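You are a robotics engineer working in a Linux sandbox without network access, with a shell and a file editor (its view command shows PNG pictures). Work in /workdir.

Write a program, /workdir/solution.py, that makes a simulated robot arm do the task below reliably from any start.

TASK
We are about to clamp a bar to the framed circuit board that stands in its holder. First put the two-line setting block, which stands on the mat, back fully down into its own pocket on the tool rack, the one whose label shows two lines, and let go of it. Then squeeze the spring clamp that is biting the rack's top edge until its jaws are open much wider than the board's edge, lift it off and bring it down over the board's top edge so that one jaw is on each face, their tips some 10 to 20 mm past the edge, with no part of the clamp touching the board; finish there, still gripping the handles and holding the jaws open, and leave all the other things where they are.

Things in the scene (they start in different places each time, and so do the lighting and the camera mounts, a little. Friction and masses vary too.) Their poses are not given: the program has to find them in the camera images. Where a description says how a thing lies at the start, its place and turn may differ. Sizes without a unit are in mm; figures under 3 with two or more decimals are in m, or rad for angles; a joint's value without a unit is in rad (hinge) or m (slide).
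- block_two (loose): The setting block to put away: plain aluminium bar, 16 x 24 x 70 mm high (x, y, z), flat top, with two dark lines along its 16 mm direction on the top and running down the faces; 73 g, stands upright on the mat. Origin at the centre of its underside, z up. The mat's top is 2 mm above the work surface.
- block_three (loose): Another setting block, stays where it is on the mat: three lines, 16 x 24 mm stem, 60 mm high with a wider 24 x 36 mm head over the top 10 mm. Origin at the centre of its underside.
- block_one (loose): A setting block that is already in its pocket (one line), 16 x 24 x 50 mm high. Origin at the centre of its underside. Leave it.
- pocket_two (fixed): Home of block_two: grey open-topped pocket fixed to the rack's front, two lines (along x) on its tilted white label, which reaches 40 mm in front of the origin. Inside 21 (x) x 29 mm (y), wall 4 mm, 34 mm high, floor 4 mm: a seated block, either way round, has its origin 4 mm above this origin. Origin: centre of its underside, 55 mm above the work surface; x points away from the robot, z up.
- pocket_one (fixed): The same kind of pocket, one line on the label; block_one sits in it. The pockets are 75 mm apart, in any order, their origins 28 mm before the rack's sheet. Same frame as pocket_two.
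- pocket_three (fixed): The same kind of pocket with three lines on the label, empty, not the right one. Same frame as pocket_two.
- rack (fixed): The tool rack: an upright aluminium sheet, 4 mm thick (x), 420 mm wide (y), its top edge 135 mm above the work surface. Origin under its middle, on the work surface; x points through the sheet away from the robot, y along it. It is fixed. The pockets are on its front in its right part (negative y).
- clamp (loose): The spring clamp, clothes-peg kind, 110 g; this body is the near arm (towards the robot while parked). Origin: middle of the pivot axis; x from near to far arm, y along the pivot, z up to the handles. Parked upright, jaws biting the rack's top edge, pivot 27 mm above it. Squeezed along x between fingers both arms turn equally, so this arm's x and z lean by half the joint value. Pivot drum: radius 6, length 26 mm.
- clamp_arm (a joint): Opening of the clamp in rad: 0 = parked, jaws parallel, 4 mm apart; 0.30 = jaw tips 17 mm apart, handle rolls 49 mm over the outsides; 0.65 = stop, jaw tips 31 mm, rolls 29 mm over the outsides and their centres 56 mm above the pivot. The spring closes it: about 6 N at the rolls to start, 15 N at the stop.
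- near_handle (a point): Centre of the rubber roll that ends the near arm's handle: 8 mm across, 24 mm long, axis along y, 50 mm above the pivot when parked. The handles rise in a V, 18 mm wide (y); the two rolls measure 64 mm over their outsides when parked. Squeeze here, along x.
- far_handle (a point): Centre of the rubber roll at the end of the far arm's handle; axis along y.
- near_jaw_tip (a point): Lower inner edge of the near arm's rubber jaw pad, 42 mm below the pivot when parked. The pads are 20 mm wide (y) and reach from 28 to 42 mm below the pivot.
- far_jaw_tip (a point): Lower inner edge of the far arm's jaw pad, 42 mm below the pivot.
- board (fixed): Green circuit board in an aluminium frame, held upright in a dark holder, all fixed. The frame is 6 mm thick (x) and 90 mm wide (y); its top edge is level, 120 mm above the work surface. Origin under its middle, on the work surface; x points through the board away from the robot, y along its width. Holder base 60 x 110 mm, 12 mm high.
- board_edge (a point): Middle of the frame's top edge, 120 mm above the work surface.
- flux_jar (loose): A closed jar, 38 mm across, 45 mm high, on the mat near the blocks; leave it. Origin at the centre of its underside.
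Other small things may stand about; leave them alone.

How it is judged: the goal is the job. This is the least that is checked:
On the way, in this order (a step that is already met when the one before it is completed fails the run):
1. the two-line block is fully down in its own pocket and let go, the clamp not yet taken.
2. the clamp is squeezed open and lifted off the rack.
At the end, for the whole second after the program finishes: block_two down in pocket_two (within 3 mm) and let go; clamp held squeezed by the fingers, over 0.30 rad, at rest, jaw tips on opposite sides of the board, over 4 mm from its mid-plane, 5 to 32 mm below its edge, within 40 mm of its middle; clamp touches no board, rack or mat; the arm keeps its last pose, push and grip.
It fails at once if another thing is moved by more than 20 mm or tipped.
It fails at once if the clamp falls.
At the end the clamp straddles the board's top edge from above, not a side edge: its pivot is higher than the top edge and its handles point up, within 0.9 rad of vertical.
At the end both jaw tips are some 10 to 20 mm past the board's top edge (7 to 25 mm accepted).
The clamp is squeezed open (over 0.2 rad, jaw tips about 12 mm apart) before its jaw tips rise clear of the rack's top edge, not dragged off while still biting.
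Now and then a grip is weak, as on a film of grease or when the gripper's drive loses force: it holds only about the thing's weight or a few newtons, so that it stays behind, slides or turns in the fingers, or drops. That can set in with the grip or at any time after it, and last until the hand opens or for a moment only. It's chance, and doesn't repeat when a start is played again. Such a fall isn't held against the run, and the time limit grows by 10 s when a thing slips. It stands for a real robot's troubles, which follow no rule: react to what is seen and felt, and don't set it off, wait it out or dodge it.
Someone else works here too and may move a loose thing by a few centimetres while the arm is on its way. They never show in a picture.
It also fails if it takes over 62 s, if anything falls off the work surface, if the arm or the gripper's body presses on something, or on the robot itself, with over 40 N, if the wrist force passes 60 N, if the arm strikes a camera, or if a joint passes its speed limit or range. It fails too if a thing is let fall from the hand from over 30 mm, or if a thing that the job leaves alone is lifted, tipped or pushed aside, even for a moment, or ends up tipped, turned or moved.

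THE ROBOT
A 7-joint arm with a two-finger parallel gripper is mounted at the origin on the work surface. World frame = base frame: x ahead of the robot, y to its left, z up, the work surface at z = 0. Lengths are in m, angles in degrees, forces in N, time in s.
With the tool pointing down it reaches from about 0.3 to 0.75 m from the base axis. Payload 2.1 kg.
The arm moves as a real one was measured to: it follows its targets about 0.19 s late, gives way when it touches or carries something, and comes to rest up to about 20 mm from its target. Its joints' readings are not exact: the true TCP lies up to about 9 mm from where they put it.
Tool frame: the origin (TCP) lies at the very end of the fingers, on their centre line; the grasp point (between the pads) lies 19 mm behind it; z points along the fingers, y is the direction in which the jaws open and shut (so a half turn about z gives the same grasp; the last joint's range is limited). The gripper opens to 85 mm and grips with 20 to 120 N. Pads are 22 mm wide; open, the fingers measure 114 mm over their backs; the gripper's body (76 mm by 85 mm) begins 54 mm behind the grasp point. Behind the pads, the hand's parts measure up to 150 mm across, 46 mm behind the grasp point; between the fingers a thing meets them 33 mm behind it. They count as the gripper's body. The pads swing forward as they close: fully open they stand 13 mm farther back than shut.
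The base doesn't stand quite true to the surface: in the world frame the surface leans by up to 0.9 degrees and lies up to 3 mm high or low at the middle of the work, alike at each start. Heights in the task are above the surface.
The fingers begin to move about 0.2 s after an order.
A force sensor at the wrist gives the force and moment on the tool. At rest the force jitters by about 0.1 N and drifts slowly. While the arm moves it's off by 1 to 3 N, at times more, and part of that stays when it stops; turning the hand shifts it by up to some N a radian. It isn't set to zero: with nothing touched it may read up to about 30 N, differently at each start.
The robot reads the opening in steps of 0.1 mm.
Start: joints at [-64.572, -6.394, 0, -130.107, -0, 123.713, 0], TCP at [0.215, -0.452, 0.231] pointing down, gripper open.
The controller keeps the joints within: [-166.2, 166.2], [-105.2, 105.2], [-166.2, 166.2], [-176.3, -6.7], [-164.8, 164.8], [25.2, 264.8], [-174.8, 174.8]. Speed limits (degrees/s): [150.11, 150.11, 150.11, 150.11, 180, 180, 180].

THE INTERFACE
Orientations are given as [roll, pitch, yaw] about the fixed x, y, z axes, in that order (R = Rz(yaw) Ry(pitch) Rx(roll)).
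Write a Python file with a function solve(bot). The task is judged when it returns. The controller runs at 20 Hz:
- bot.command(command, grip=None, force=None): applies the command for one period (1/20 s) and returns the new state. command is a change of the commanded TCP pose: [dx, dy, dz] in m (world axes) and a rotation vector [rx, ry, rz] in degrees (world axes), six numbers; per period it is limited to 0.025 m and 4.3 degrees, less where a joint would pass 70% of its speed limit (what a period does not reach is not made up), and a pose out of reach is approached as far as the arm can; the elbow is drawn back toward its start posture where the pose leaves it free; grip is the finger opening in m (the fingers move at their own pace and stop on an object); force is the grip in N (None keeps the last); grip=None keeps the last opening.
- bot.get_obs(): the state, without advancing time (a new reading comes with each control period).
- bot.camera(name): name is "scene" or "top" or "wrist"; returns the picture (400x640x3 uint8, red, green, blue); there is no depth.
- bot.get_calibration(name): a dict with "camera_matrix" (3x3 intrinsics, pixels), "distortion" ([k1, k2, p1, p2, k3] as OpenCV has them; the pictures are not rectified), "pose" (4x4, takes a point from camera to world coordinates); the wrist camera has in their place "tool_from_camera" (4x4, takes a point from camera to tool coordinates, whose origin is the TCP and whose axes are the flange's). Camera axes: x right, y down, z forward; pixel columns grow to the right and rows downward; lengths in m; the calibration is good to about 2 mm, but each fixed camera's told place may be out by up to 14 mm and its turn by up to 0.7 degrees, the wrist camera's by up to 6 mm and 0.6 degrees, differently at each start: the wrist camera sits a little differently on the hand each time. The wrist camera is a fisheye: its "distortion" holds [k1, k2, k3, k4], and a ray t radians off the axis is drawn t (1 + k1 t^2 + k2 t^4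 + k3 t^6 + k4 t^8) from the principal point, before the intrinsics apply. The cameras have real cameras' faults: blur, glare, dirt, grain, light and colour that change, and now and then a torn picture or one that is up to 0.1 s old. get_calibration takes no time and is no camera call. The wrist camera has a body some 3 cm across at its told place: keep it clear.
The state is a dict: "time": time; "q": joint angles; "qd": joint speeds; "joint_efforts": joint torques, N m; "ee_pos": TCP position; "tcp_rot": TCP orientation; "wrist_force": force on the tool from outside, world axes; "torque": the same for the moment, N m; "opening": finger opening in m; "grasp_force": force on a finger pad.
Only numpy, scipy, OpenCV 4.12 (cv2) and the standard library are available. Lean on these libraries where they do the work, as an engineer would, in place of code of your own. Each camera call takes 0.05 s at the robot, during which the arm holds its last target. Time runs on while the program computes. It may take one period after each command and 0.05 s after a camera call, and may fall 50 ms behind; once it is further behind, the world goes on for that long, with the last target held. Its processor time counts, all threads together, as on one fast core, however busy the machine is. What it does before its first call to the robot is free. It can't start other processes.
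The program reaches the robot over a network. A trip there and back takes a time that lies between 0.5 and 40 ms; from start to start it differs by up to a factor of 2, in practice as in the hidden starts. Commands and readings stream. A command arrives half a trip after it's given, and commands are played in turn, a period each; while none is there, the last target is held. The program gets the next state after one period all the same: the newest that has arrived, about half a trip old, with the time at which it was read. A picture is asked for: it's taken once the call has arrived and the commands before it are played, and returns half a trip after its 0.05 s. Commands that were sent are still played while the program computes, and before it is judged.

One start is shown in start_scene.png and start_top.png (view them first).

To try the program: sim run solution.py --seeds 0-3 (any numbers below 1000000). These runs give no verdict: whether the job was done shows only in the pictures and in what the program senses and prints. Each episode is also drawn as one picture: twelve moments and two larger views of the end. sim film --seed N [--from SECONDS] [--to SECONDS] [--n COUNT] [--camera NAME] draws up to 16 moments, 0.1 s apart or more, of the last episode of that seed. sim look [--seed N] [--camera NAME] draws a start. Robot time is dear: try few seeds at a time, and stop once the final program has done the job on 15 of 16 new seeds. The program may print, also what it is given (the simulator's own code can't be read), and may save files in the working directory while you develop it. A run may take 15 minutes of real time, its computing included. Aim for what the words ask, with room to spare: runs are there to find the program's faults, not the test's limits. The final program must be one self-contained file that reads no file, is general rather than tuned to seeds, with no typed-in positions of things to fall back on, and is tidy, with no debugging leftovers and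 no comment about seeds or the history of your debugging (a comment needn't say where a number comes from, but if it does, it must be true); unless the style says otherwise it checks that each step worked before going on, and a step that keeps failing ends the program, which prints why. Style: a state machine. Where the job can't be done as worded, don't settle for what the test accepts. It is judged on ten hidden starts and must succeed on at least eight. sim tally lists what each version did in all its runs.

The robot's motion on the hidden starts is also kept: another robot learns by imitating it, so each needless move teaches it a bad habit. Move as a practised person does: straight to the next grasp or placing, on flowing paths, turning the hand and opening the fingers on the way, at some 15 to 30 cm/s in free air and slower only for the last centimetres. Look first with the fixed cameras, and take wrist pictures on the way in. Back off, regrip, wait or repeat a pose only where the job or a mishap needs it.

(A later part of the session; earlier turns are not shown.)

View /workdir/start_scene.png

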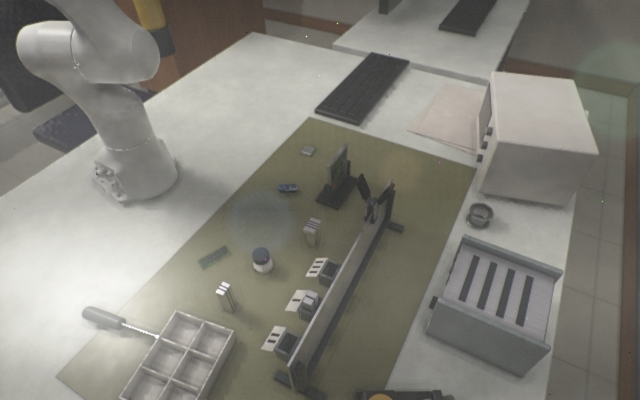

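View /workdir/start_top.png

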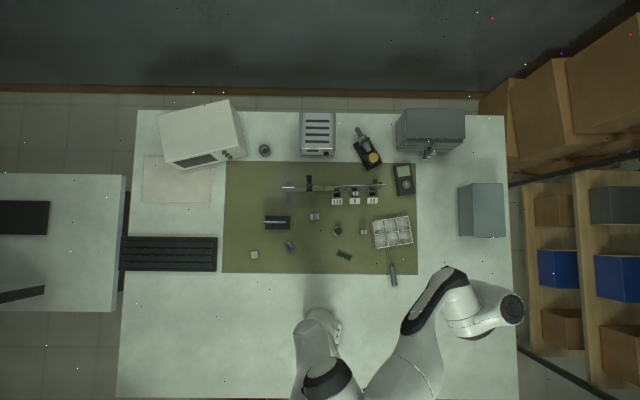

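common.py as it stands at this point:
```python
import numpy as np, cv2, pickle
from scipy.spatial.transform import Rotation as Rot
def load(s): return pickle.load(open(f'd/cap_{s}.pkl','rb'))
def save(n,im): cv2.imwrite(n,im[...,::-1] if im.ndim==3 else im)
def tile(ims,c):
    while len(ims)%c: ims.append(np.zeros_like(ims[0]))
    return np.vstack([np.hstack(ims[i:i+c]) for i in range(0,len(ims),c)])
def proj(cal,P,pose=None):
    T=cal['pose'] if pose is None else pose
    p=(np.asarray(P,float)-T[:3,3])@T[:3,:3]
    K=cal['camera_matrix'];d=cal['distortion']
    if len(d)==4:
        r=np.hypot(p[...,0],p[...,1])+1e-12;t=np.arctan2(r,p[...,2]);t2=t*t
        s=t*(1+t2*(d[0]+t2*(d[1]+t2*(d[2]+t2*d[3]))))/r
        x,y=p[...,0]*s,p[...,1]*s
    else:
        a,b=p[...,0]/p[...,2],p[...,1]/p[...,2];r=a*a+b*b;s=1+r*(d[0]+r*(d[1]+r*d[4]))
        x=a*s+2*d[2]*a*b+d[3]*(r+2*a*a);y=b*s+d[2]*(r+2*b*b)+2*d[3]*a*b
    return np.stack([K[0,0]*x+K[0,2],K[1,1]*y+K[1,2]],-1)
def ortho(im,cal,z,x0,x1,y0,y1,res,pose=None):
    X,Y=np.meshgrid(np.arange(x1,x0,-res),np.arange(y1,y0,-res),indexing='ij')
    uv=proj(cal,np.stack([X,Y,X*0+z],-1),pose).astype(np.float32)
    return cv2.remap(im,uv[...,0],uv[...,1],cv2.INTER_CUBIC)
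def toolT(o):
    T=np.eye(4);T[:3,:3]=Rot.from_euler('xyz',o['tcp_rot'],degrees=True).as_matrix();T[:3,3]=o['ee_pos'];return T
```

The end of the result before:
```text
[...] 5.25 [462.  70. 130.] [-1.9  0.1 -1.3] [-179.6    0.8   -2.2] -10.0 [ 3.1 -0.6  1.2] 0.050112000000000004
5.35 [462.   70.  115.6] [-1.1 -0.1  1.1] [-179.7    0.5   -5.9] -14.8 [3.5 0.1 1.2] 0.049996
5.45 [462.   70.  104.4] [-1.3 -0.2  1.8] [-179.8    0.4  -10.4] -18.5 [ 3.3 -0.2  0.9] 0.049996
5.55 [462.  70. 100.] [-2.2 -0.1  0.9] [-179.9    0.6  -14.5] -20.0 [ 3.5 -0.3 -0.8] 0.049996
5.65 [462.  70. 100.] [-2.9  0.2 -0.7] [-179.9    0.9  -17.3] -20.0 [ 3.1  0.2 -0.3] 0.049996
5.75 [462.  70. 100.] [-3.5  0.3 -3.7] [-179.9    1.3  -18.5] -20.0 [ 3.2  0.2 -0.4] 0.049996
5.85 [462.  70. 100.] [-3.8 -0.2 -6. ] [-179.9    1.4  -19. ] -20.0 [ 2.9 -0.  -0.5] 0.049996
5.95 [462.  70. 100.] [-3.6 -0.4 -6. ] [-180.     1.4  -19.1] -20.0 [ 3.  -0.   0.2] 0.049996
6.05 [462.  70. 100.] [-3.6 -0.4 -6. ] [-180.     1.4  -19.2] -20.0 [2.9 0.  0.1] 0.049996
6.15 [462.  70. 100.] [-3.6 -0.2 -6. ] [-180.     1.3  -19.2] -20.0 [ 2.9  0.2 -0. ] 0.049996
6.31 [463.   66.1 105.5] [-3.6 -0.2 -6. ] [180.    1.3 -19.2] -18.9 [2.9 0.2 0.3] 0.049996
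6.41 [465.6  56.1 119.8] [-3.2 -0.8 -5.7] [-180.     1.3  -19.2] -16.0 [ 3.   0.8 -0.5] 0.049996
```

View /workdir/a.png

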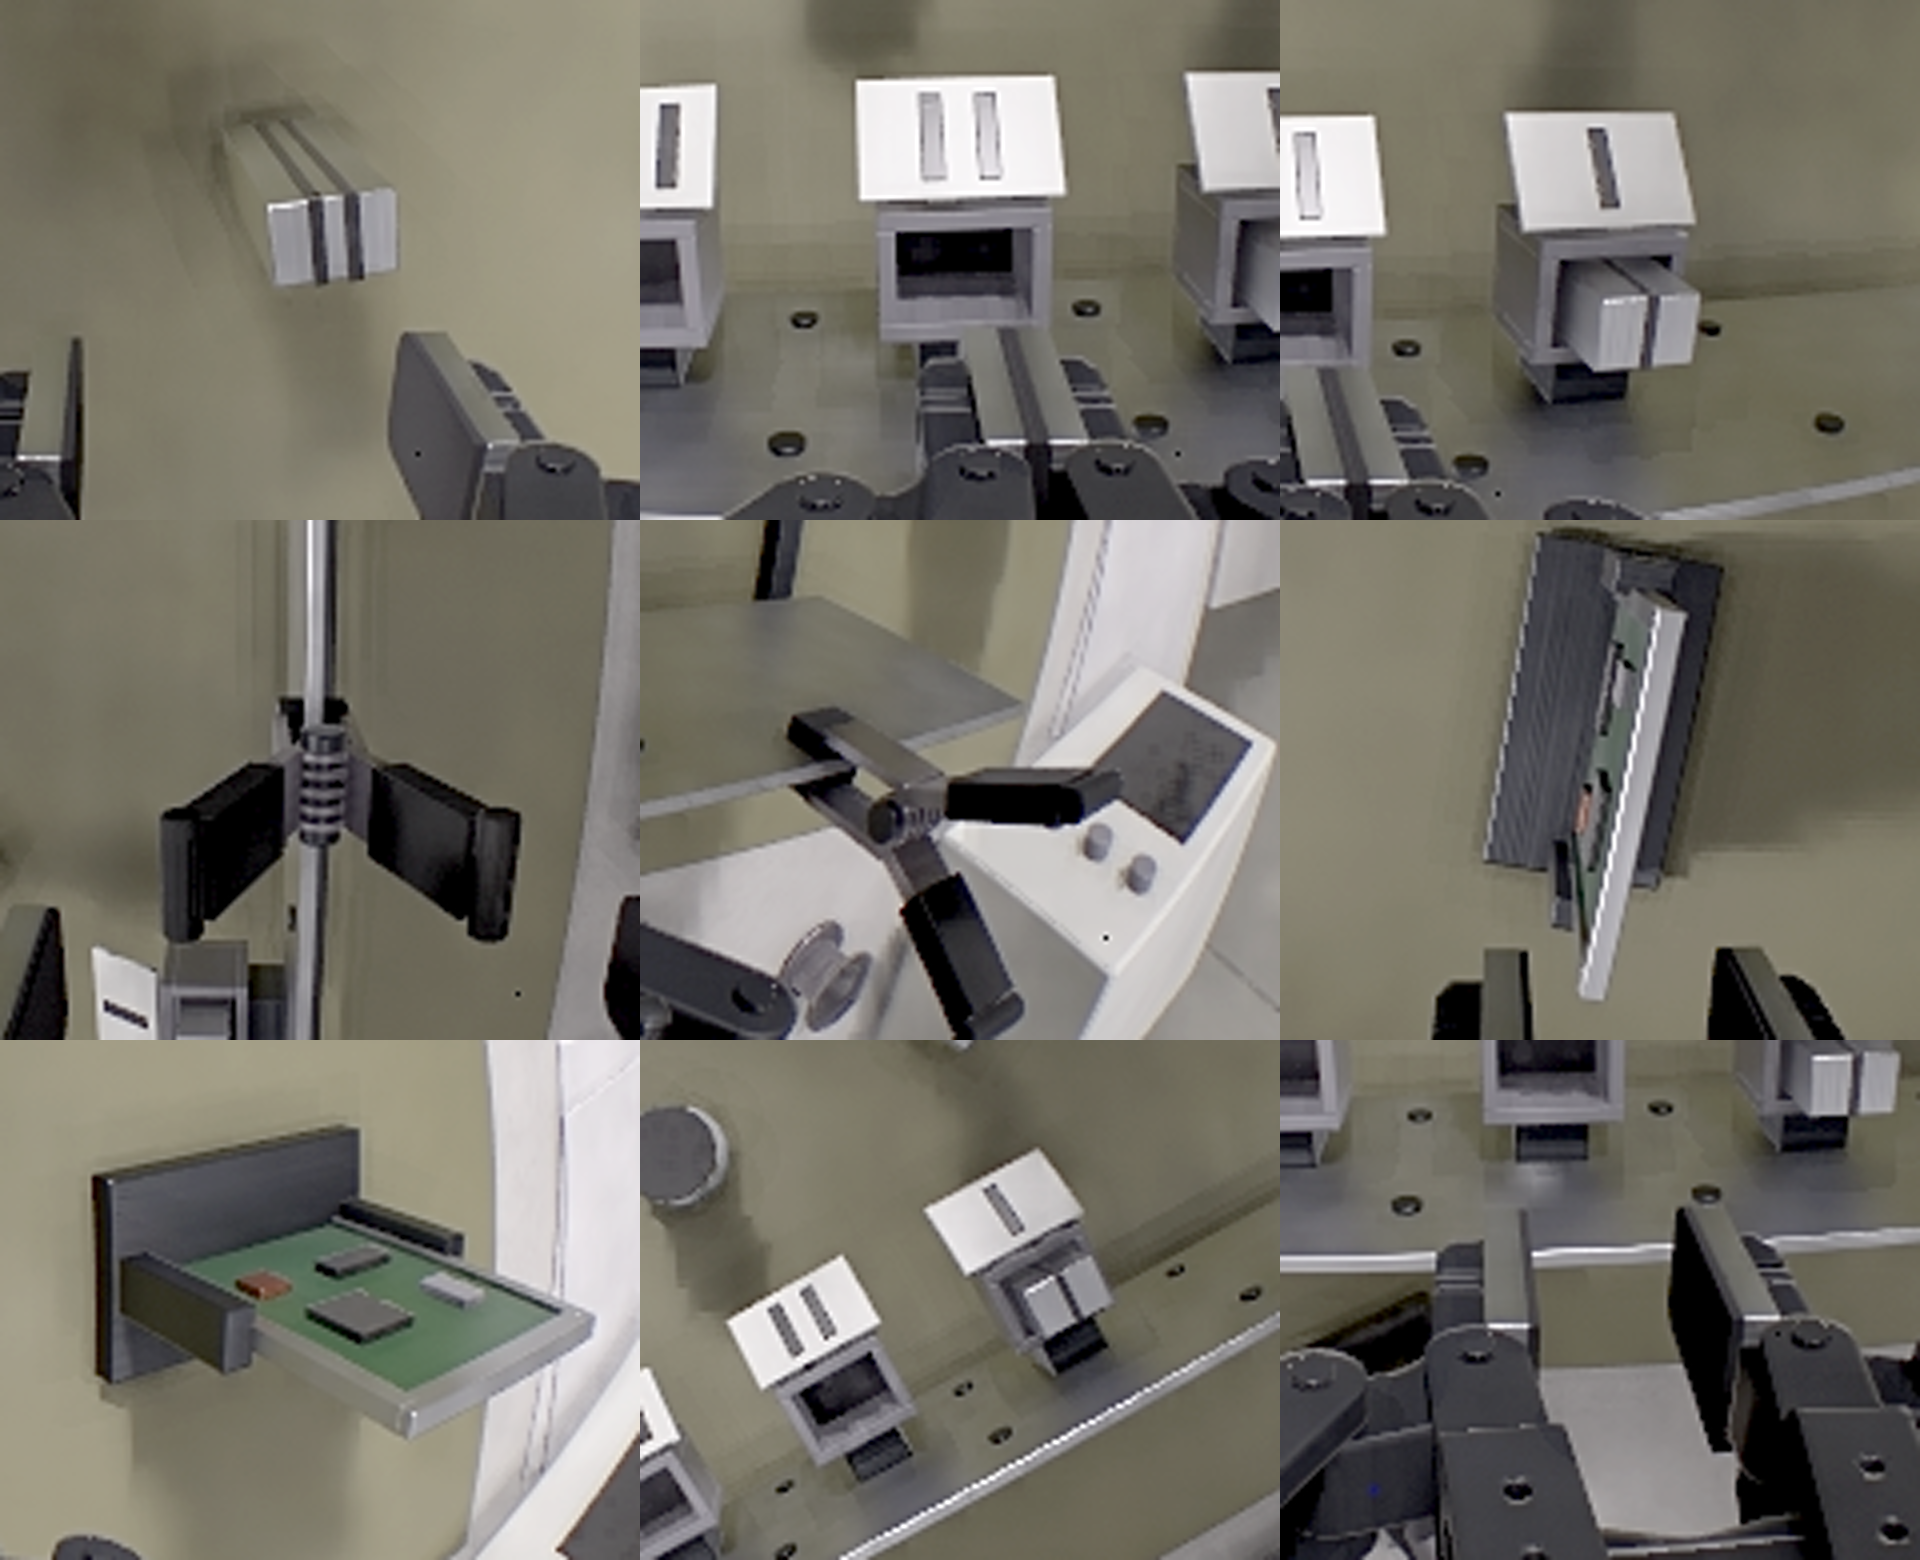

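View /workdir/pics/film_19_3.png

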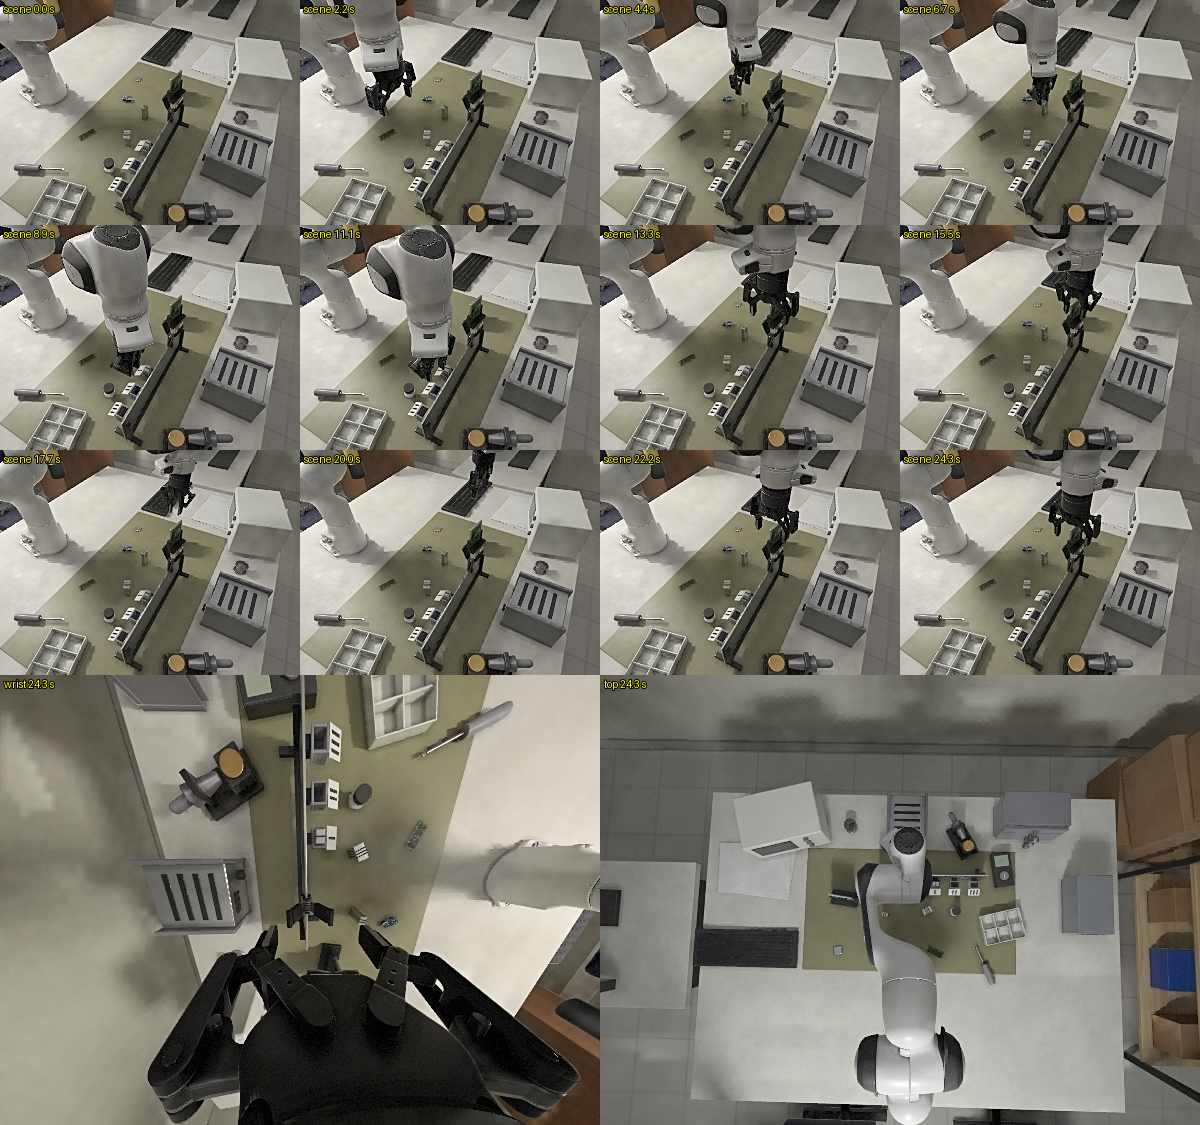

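```bash
cd /workdir; python3 -c "
from common import *
L=[]
for s in range(12):
    o,c,i=load(s);im=i['wrist'][1];im=(255*(im/255.)**.6).astype(np.uint8)
    k=6;t=[]
    for sg,x0 in((1,235),(-1,400)):
        b=cv2.resize(im[225:310,x0:x0+80],None,fx=k,fy=k,interpolation=cv2.INTER_CUBIC)
        P=np.array([[x,sg*y,z] for x in(-.011,.011) for y in (.0427,.0497) for z in(-.013,-.0505)])
        for u in proj(c['wrist'],P,c['wrist']['tool_from_camera']): cv2.circle(b,tuple(int(v) for v in (u-[x0,225]+.5)*k),3,(255,0,0),-1)
        t.append(b)
    L.append(np.hstack(t))
save('a.png',tile(L[:6],2));save('b.png',tile([load(s)[2]['wrist'][1] for s in range(4,16)],3))"
```

View /workdir/a.png

View /workdir/b.png

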